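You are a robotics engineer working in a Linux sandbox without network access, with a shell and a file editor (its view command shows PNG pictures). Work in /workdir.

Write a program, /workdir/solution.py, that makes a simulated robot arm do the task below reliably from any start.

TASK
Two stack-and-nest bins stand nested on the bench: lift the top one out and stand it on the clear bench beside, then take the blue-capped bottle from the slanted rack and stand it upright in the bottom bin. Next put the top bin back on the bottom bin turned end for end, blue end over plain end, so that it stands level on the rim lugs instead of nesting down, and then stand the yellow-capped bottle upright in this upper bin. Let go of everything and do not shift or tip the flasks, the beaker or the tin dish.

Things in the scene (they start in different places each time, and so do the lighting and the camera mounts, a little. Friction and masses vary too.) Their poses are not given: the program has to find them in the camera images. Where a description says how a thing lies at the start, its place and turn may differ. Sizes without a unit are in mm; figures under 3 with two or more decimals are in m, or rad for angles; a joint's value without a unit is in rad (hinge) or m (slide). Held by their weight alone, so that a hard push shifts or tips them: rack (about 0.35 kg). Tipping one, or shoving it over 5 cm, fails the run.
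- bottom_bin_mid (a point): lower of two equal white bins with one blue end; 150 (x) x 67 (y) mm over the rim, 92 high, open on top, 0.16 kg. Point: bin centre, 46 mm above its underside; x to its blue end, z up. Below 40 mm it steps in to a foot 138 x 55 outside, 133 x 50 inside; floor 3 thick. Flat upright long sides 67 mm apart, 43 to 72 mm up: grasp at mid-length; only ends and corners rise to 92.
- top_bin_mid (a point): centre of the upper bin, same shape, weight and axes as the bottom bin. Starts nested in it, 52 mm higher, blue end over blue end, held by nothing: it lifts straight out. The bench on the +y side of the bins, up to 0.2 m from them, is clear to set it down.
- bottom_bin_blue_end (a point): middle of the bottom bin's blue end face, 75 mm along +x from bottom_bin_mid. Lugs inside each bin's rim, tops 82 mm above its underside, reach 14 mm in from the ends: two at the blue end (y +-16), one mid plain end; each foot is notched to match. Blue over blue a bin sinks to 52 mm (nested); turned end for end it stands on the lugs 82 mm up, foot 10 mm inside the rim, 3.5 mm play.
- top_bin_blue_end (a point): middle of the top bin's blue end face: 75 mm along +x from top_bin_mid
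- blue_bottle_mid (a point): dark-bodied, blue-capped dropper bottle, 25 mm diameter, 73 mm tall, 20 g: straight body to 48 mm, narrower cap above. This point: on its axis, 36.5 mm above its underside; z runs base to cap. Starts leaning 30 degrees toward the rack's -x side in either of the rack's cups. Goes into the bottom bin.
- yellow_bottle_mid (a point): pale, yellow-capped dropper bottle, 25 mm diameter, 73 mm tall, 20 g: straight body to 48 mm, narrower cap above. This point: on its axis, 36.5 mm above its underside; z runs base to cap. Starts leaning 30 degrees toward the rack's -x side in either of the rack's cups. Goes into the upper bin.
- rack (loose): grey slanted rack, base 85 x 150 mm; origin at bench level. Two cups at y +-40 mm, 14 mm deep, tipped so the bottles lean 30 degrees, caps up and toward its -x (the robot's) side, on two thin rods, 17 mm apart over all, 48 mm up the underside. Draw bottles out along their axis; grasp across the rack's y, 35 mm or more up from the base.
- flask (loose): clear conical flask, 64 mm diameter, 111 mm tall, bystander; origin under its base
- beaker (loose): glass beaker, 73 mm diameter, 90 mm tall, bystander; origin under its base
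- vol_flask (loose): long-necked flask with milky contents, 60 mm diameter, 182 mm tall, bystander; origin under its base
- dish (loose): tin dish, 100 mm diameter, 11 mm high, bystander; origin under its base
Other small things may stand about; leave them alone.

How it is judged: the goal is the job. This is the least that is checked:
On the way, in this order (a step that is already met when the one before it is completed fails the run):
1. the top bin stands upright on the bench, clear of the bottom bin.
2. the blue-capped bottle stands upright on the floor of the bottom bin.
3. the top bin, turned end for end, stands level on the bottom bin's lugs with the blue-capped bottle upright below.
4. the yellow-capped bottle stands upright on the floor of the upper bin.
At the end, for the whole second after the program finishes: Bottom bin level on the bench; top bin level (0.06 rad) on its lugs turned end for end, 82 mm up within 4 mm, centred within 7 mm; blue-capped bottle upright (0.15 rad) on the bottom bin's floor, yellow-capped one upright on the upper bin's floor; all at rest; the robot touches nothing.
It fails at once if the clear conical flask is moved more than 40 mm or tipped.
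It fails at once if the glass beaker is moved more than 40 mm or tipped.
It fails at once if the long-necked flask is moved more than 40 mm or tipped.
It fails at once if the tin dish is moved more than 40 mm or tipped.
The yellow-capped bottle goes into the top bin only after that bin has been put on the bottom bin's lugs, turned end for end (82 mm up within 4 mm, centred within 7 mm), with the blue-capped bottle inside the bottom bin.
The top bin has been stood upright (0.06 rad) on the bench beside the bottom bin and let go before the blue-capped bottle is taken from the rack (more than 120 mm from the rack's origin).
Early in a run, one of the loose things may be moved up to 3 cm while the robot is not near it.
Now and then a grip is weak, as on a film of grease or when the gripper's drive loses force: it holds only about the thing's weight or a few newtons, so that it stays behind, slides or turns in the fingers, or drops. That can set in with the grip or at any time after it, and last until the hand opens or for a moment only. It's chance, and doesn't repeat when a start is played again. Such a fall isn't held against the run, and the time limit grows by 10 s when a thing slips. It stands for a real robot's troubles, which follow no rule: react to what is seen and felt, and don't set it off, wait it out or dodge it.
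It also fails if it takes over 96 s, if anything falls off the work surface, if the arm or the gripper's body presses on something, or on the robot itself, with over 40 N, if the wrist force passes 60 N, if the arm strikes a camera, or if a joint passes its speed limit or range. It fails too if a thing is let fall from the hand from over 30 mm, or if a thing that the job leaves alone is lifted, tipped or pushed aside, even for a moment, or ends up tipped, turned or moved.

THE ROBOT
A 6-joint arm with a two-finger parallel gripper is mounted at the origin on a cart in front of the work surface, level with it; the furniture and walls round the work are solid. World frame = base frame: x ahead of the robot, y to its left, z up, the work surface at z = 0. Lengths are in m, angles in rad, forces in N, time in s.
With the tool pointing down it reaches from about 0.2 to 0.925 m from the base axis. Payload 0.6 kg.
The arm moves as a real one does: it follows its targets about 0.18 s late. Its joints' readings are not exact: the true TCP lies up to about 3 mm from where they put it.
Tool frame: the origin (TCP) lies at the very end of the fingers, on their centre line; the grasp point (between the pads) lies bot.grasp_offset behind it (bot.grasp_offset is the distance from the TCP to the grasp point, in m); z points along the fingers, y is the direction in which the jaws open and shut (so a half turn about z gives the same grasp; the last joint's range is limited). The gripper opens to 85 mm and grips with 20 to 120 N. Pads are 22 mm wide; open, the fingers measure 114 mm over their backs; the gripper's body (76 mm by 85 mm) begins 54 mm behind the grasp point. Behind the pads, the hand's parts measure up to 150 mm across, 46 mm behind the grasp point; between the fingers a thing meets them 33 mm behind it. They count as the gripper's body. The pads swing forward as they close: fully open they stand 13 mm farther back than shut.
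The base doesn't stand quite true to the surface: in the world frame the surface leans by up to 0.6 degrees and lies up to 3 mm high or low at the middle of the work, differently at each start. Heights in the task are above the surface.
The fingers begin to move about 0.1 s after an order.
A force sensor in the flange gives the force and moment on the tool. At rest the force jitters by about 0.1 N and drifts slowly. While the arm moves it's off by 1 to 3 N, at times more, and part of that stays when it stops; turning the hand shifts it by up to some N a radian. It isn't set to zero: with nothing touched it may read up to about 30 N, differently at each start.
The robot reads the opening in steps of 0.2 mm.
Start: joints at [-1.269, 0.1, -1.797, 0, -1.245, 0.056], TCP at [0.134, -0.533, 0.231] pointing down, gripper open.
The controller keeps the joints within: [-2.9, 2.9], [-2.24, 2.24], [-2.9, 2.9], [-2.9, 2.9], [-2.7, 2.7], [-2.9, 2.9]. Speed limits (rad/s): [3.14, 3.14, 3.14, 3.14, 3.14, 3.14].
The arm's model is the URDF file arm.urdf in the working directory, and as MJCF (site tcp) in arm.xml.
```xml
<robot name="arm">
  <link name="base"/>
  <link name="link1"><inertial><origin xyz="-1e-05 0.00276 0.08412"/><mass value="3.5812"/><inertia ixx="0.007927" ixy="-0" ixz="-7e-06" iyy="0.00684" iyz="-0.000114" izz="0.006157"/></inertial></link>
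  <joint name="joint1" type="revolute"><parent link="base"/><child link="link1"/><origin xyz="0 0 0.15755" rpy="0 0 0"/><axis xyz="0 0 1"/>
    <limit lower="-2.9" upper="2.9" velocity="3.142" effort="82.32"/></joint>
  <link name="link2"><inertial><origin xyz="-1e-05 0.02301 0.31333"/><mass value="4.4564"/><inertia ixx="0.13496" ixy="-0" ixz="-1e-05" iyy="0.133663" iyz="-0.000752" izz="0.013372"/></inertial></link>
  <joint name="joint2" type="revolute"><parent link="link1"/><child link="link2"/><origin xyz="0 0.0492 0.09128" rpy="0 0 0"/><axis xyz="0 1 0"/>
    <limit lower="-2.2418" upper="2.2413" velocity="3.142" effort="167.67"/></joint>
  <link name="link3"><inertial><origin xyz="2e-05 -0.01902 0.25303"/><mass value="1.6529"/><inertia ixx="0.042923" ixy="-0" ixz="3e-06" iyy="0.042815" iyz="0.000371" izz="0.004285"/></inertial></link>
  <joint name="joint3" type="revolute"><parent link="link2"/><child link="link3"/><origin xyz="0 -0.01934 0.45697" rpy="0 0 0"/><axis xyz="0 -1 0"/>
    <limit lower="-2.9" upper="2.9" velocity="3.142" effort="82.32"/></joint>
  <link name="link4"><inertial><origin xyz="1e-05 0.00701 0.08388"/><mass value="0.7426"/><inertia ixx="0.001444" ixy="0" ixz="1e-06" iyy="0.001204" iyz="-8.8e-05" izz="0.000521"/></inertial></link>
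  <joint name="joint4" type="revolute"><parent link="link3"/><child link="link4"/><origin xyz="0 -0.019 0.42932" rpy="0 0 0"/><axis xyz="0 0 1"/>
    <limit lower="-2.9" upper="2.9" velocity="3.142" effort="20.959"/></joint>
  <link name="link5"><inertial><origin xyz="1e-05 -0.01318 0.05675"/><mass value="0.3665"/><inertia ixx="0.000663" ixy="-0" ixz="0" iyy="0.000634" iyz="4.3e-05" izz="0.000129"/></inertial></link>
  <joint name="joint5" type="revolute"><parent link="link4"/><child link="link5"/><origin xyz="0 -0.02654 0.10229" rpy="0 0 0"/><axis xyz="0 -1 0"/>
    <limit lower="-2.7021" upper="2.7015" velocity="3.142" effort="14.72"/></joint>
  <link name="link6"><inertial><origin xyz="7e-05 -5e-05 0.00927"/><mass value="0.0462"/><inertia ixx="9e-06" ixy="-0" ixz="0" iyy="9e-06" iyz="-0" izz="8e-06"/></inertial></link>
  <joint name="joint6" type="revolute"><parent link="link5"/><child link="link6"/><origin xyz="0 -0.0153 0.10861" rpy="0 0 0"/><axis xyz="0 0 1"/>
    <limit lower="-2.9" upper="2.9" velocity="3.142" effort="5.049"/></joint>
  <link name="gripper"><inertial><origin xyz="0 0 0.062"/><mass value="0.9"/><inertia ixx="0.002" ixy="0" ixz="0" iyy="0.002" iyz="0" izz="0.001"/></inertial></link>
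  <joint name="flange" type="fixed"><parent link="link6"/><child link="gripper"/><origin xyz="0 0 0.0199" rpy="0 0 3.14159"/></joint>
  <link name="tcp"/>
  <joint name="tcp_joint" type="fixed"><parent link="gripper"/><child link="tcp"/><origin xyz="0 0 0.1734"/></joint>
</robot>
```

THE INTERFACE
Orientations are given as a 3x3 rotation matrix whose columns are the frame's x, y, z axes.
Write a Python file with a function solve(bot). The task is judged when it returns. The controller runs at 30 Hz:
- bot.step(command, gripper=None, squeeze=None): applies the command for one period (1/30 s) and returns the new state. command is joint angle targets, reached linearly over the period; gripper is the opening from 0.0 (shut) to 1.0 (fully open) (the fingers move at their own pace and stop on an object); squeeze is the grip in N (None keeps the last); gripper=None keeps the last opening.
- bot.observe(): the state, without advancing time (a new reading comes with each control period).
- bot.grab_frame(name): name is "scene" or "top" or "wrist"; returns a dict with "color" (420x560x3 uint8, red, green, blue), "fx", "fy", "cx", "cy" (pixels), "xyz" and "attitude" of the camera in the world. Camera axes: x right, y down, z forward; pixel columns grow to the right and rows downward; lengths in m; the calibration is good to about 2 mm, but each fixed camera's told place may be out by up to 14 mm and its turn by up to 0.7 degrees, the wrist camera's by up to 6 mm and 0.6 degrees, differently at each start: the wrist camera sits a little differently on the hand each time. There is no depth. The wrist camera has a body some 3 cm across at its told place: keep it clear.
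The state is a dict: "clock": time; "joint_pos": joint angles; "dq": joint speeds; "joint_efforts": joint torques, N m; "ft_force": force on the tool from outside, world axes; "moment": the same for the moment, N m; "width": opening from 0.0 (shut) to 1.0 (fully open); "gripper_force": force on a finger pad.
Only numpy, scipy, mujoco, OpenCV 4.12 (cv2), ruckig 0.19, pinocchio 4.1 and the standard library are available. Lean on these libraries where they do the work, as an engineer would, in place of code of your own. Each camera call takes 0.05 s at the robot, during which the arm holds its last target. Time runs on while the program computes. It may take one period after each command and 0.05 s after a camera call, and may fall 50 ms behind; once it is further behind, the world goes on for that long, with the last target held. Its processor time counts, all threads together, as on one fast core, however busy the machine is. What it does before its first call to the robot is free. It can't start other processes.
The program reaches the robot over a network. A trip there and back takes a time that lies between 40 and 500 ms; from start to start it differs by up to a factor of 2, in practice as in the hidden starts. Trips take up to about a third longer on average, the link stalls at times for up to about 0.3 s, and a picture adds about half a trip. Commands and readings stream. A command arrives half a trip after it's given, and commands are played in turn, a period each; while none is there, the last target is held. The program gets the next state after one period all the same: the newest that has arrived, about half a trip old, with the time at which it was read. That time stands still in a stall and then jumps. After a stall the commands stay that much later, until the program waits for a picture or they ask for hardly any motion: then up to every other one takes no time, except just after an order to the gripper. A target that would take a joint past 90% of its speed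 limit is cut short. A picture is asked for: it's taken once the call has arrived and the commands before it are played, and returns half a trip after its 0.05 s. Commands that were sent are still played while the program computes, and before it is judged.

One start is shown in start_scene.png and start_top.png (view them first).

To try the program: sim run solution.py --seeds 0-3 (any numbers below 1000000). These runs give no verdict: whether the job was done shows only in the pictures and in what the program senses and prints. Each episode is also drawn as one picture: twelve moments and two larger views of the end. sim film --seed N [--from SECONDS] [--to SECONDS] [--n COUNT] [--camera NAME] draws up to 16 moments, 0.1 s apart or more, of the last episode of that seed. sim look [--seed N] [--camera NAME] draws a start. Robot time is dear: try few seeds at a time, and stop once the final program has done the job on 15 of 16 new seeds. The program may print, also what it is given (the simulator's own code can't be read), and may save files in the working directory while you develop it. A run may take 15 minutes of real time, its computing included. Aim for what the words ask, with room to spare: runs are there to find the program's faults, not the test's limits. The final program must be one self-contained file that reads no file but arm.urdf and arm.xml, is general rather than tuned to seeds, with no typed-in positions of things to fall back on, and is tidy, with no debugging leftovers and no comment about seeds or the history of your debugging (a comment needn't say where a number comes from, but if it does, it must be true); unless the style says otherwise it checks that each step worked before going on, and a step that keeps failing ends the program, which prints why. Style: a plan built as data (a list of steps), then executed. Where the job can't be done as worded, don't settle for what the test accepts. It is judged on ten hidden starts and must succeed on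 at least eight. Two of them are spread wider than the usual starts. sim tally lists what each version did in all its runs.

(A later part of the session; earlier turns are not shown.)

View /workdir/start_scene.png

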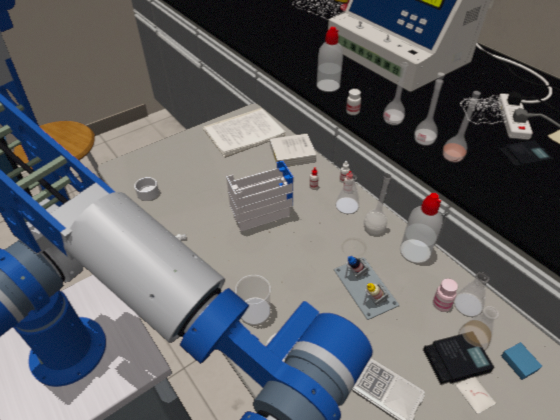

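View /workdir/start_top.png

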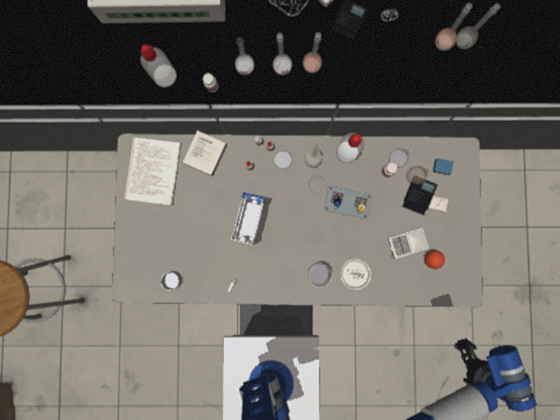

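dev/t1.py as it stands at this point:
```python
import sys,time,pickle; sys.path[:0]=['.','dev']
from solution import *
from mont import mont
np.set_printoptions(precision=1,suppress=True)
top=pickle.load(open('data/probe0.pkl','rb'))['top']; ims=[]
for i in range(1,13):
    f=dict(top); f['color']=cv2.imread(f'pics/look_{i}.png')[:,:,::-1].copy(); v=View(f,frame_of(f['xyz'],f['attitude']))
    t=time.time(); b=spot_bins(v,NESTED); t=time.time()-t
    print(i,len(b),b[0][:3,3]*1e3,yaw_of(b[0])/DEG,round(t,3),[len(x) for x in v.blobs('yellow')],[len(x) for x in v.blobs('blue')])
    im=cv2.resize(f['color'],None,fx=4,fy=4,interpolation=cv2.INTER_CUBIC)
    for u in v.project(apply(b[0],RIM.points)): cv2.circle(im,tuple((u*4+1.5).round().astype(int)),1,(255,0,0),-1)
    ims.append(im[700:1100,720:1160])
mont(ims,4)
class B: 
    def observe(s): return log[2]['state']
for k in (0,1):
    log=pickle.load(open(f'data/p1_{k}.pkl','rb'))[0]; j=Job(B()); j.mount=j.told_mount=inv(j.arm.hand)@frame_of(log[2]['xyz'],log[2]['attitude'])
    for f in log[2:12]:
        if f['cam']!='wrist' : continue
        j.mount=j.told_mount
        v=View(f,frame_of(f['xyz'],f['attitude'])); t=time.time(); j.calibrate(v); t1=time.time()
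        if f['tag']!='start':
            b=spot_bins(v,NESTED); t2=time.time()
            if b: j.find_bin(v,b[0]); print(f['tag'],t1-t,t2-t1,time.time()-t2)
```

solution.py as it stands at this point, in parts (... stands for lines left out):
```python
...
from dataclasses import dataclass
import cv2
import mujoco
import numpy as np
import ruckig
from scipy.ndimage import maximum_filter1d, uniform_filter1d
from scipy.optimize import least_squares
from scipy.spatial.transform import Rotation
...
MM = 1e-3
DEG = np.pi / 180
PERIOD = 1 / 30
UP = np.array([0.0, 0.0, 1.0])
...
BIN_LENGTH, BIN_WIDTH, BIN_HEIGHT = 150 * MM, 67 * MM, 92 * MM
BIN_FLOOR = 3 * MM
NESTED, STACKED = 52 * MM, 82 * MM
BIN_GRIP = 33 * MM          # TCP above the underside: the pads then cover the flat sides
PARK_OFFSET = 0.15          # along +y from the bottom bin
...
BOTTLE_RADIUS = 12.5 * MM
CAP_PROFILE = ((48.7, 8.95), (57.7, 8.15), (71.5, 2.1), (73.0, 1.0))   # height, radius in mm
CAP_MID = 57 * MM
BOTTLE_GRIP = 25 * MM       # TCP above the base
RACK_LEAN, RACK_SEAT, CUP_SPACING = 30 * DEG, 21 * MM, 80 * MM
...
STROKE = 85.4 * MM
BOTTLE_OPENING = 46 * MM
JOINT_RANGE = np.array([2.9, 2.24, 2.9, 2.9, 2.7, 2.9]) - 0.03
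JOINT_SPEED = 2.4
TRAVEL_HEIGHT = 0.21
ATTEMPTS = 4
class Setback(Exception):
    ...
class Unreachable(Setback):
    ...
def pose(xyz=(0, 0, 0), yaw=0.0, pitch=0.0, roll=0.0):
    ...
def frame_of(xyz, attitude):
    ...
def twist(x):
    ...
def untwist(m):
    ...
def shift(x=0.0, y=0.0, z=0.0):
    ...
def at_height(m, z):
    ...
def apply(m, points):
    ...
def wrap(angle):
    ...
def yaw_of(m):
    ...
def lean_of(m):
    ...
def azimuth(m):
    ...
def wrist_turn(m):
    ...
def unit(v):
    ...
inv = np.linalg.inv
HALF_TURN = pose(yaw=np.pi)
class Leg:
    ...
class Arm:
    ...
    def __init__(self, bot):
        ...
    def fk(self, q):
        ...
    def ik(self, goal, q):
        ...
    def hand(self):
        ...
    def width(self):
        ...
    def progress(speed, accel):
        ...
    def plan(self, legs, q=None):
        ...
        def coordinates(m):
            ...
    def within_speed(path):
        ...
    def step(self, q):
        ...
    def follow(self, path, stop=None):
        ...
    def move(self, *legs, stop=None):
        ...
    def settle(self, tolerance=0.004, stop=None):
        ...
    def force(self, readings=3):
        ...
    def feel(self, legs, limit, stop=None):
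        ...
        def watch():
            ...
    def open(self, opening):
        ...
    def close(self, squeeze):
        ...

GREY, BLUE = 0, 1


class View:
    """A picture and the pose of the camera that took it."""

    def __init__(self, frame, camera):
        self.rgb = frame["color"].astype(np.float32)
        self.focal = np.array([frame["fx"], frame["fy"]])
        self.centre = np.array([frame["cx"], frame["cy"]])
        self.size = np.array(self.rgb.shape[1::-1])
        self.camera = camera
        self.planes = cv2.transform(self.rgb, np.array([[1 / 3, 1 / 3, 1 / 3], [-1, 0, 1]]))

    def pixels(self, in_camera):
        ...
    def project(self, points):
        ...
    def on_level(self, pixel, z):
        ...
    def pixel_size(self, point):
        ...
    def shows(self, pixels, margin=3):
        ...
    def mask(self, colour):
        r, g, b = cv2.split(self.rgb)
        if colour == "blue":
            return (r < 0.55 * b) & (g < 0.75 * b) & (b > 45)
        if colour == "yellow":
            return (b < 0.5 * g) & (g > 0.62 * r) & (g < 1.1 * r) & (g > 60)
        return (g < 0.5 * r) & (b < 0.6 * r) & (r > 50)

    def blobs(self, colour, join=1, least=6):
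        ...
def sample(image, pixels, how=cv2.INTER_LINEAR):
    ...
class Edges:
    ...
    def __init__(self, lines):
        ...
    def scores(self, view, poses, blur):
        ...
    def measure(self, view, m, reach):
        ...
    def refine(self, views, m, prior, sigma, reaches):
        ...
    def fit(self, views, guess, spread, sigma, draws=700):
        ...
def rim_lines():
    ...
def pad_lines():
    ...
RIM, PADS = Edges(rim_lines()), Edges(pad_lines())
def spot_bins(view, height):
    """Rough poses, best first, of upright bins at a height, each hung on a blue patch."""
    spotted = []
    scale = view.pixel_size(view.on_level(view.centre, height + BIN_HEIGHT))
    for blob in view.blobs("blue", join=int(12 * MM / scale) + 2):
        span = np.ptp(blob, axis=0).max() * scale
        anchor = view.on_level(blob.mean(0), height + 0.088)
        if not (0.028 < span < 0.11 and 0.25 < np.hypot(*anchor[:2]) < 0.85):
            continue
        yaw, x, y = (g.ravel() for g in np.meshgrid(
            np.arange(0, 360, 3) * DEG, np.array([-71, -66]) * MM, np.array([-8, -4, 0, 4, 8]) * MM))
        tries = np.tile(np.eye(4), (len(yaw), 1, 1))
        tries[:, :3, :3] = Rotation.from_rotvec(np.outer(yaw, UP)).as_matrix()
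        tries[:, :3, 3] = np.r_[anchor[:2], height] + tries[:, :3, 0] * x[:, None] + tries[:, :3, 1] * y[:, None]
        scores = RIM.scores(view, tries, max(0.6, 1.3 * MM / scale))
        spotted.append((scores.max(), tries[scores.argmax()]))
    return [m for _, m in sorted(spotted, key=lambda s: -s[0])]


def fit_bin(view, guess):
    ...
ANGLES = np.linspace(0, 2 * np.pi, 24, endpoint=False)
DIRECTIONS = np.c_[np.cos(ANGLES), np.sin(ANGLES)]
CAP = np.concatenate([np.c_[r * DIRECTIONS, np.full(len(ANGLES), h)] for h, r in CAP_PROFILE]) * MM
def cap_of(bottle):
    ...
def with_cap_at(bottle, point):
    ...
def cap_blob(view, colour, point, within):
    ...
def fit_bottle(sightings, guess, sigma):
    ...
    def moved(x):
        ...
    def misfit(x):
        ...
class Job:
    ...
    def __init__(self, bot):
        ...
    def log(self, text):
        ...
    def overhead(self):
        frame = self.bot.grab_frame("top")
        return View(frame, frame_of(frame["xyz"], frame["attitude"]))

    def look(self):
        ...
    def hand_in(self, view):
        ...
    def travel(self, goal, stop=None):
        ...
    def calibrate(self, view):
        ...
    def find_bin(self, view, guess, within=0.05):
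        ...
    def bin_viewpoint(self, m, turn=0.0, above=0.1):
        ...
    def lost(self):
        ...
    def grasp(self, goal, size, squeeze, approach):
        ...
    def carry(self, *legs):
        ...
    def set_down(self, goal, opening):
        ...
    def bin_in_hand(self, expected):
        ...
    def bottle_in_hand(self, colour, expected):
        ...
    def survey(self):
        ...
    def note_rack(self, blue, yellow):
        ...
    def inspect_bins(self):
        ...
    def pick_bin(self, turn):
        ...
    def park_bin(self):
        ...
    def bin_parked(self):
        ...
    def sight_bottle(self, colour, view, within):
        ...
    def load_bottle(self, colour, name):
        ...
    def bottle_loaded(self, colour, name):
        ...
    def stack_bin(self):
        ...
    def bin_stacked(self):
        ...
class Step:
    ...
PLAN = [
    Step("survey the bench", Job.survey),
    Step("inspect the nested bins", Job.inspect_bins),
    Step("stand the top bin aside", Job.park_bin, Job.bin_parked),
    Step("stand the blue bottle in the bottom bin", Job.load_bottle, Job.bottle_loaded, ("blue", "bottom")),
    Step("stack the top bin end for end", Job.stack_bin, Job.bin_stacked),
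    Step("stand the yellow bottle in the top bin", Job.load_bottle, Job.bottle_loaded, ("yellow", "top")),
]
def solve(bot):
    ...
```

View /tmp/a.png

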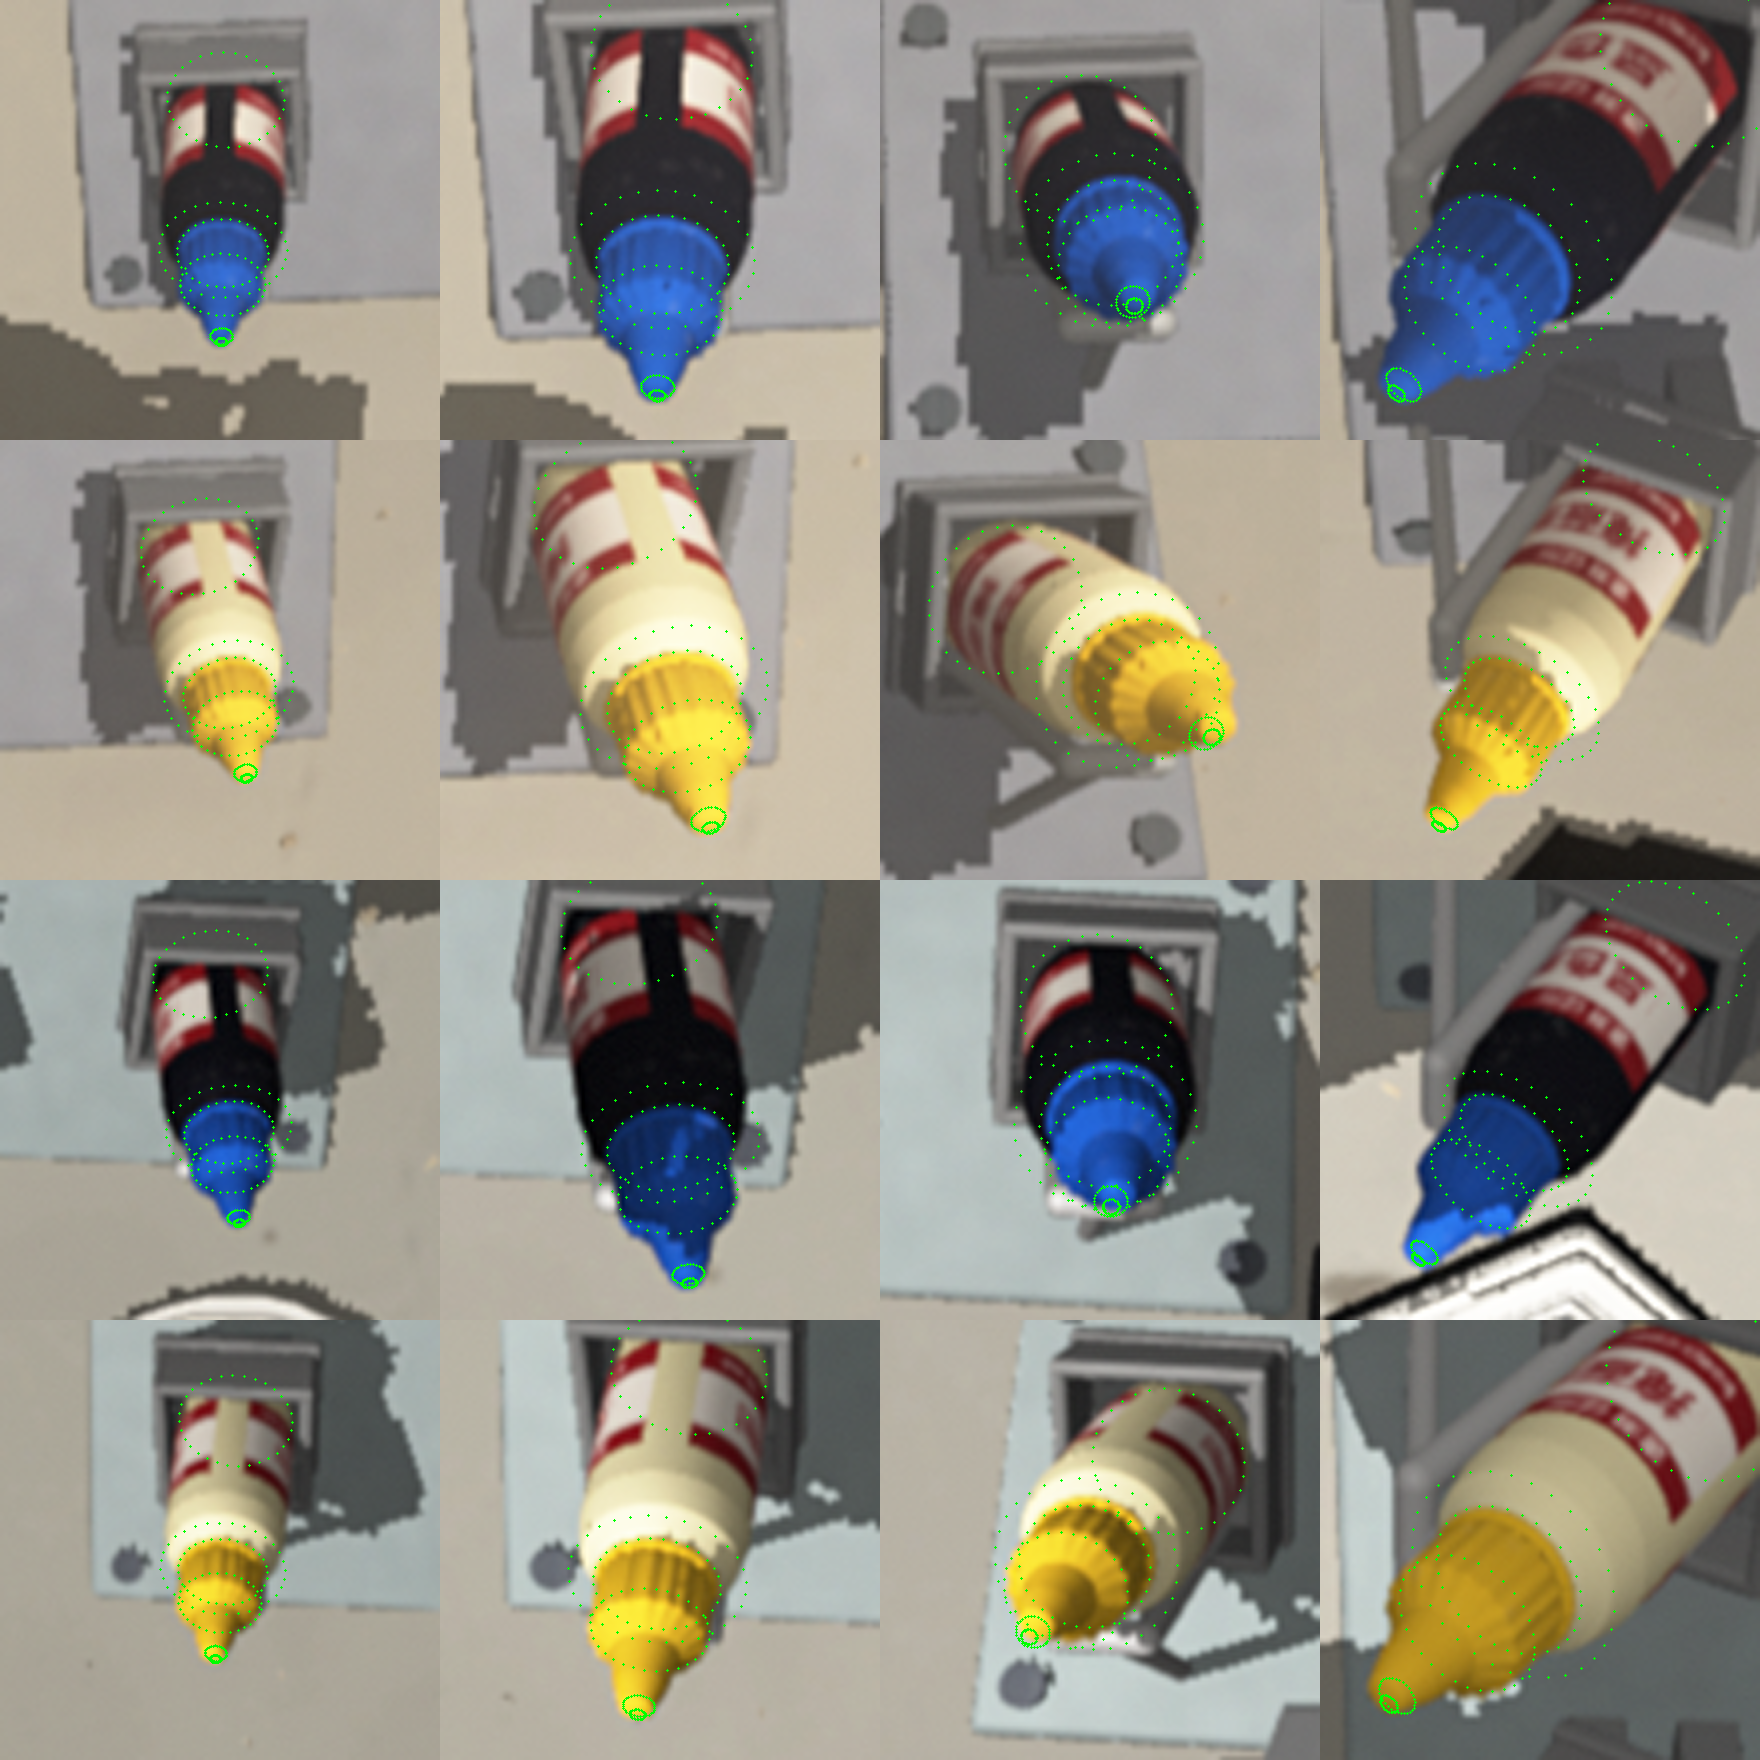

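```bash
cd /workdir; mkdir -p data/top; for i in $(seq 1 12); do cp pics/look_$i.png data/top/$i.png; done; for s in $(seq 13 48); do p=$(sim look --seed $s --camera top | cut -d' ' -f2); mv $p data/top/$s.png; done
python3 - <<'E'
s=open('solution.py').read()
s=s.replace('''    def __init__(self, frame, camera):
        self.rgb''','''    def __init__(self, frame, camera, vivid=0.45):
        self.vivid = vivid
        self.rgb''')
s=s.replace("(r < 0.55 * b) & (g < 0.75 * b) & (b > 45)","(b - r > self.vivid * b) & (b - g > 0.55 * self.vivid * b) & (b > 45)")
s=s.replace("(b < 0.5 * g) & (g > 0.62 * r)","(g - b > 1.1 * self.vivid * g) & (g > 0.7 * r)")
s=s.replace('''return View(frame, frame_of(frame["xyz"], frame["attitude"]))''','''return View(frame, frame_of(frame["xyz"], frame["attitude"]), vivid=0.3)''')
s=s.replace("join=int(12 * MM / scale) + 2","join=int(12 * MM / scale) + 6")
s=s.replace("0.25 < np.hypot(*anchor[:2]) < 0.85","anchor[0] > 0.15 and np.hypot(*anchor[:2]) < 0.85")
open('solution.py','w').write(s)
s=open('dev/t1.py').read()
s=s.replace("range(1,13)","range(1,49)").replace("pics/look_{i}","data/top/{i}").replace("v=View(f,frame_of(f['xyz'],f['attitude']))\n","v=View(f,frame_of(f['xyz'],f['attitude']),0.3)\n").replace("mont(ims,4)","mont([cv2.resize(i,None,fx=.5,fy=.5,interpolation=cv2.INTER_AREA) for i in ims],8)").replace("im[700:1100,720:1160]","im[680:1120,700:1200]").replace("v.blobs('blue')]","v.blobs('blue') if x[0,1]<300]")
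open('dev/t1.py','w').write(s)
E
OMP_NUM_THREADS=1 python3 dev/t1.py
```

View /tmp/a.png

```text
1 1 [503.3 141.5  52. ] 27.0 0.026 [29, 22, 24, 10, 132, 95, 29, 46, 130] [101, 32]
2 2 [487.8  68.   52. ] -24.0 0.048 [26, 1404] [7, 7, 65, 32]
3 1 [488.7  66.7  52. ] 6.000000000000001 0.019 [24, 1650] [193, 60, 8, 34]
4 2 [473.4  81.9  52. ] -33.0 0.035 [23, 1307] [214, 32, 8, 25, 34]
5 2 [477.1 178.   52. ] -5.999999999999998 0.033 [22, 1583] [215, 81, 28]
6 2 [533.5 146.4  52. ] -18.000000000000014 0.032 [18, 1392] [194, 7, 28, 32, 25]
7 2 [516.7 206.8  52. ] -24.0 0.034 [27, 665] [217, 40, 37, 36]
8 2 [508.5 125.9  52. ] 3.0 0.033 [25, 1155] [214, 90, 28]
9 2 [468.  116.7  52. ] 27.0 0.032 [26, 2029] [209, 89, 35]
10 2 [475.8  92.7  52. ] -21.000000000000032 0.03 [24, 28, 435, 59, 16] [7, 22, 26, 29]
11 2 [429.1 159.1  52. ] -15.000000000000002 0.031 [26, 1027] [141, 35, 38, 38]
12 2 [428.5 202.4  52. ] -5.999999999999998 0.031 [23, 1393] [207, 30, 7, 59]
13 1 [475.4 158.3  52. ] -5.999999999999998 0.017 [25, 1975] [29, 9, 58]
14 2 [526.7 116.4  52. ] 15.000000000000002 0.034 [25, 616, 64, 28] [12, 7, 110, 33]
15 1 [443.3 148.6  52. ] -24.0 0.018 [21, 25, 9, 986, 6, 13, 7] [204, 7, 25, 21, 6, 27]
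16 2 [506.1 114.5  52. ] -18.000000000000014 0.03 [23, 1998] [212, 82, 33]
17 1 [459.1  51.7  52. ] -18.000000000000014 0.016 [26, 1456] [27, 22, 17]
18 2 [459.1 145.8  52. ] -15.000000000000002 0.033 [22, 1477] [87, 31]
19 2 [469.5 106.   52. ] -30.00000000000003 0.031 [24, 1790] [148, 18, 19, 31]
20 1 [497.1  71.7  52. ] -5.999999999999998 0.017 [22, 1158] [87, 26]
21 2 [536.4 159.   52. ] -21.000000000000032 0.032 [23, 753, 11] [213, 6, 29, 26, 7, 29]
22 2 [475.8  99.5  52. ] 18.0 0.032 [23, 1629] [220, 85, 34]
23 1 [561.  137.6  52. ] -18.000000000000014 0.018 [27, 7, 108, 15, 29, 54, 16] [83, 34]
24 1 [511.3  90.7  52. ] -9.000000000000014 0.017 [25, 1638] [220, 34, 30, 27]
25 1 [469.   56.8  52. ] -3.0000000000000315 0.017 [24, 772] [29, 17, 29]
26 2 [421.1 123.4  52. ] 9.0 0.032 [21, 1710] [203, 30, 85]
27 2 [549.3 155.4  52. ] -5.999999999999998 0.034 [24, 1259] [203, 87, 33]
28 2 [525.2 179.7  52. ] -30.00000000000003 0.032 [24, 897] [217, 93, 37]
29 2 [398.5 163.8  52. ] 3.0 0.032 [25, 1055] [33, 66, 11]
30 2 [489.2 115.1  52. ] 0.0 0.034 [21, 1536] [207, 81, 32]
31 2 [502.8  15.6  52. ] 0.0 0.035 [23, 1235] [205, 85, 33]
32 2 [488.9  85.2  52. ] -9.000000000000014 0.035 [20, 1234] [209, 81, 34]
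33 2 [507.2 110.3  52. ] -12.00000000000003 0.033 [22, 2052] [219, 84, 36]
34 1 [426.8 153.9  52. ] 6.000000000000001 0.016 [24, 16, 8, 926, 7, 15, 10, 9] [201, 32, 31, 25]
35 2 [427.6 124.4  52. ] 24.0 0.033 [20, 845] [6, 10, 25, 76]
36 2 [492.1  94.7  52. ] -15.000000000000002 0.029 [25, 1938] [202, 71, 29]
37 2 [452.   69.5  52. ] -3.0000000000000315 0.034 [26, 1505] [205, 32, 72]
38 2 [465.2 125.8  52. ] 3.0 0.033 [26, 1812] [211, 89, 29]
39 1 [495.3  54.7  52. ] -12.00000000000003 0.017 [23, 2189] [228, 32, 80]
40 2 [475.7  97.1  52. ] -36.000000000000014 0.035 [24, 1997] [162, 8, 69, 29]
41 2 [539.8 171.2  52. ] 24.0 0.037 [24, 933, 14] [104, 30]
42 2 [509.7  90.8  52. ] 12.0 0.038 [23, 1018] [196, 83, 28]
43 2 [505.4   7.6  52. ] 15.000000000000002 0.031 [27, 1556] [208, 75, 30]
44 2 [494.3  40.7  52. ] 29.999999999999996 0.033 [23, 1531] [6, 6, 33, 77]
45 2 [492.4  88.   52. ] -3.0000000000000315 0.033 [29, 1129] [71, 37]
46 1 [520.7 100.3  52. ] 15.000000000000002 0.016 [23, 1660] [197, 105, 31]
47 1 [444.2 145.9  52. ] -24.0 0.019 [24, 1716, 6] [230, 36, 8, 26, 39]
48 1 [409.5  96.4  52. ] -3.0000000000000315 0.017 [25, 1620] [33, 61]
  0.4 s  pads [-2.8  5.3  3.4  1.8  1.4  2.4] agree 0.98
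  0.4 s  pads [-2.8  5.3  3.3  2.3  1.4  1.8] agree 0.94
  0.4 s  bin [515.8 127.4  51.2] [27.8 -0.3  0.6] agree 0.92
b_high 0.027495384216308594 0.016167402267456055 0.02206730842590332
  0.4 s  pads [-2.8  5.3  3.4  1.8  2.2  2.3] agree 0.99
  0.4 s  bin [515.9 126.8  50.8] [27.7 -0.1  0.4] agree 0.88
b_mid 0.02471184730529785 0.01623225212097168 0.026714324951171875
  0.4 s  pads [-2.8  5.3  3.4  1.9  2.2  2.3] agree 0.99
  0.4 s  bin [633.3 180.5  48.6] [-147.2    0.    -0. ] agree 0.14
Traceback (most recent call last):
  File "/workdir/dev/t1.py", line 24, in <module>
    if b: j.find_bin(v,b[0]); print(f['tag'],t1-t,t2-t1,time.time()-t2)
          ~~~~~~~~~~^^^^^^^^
  File "/workdir/solution.py", line 566, in find_bin
    raise Setback("the bin is not where it should be")
solution.Setback: the bin is not where it should be
```

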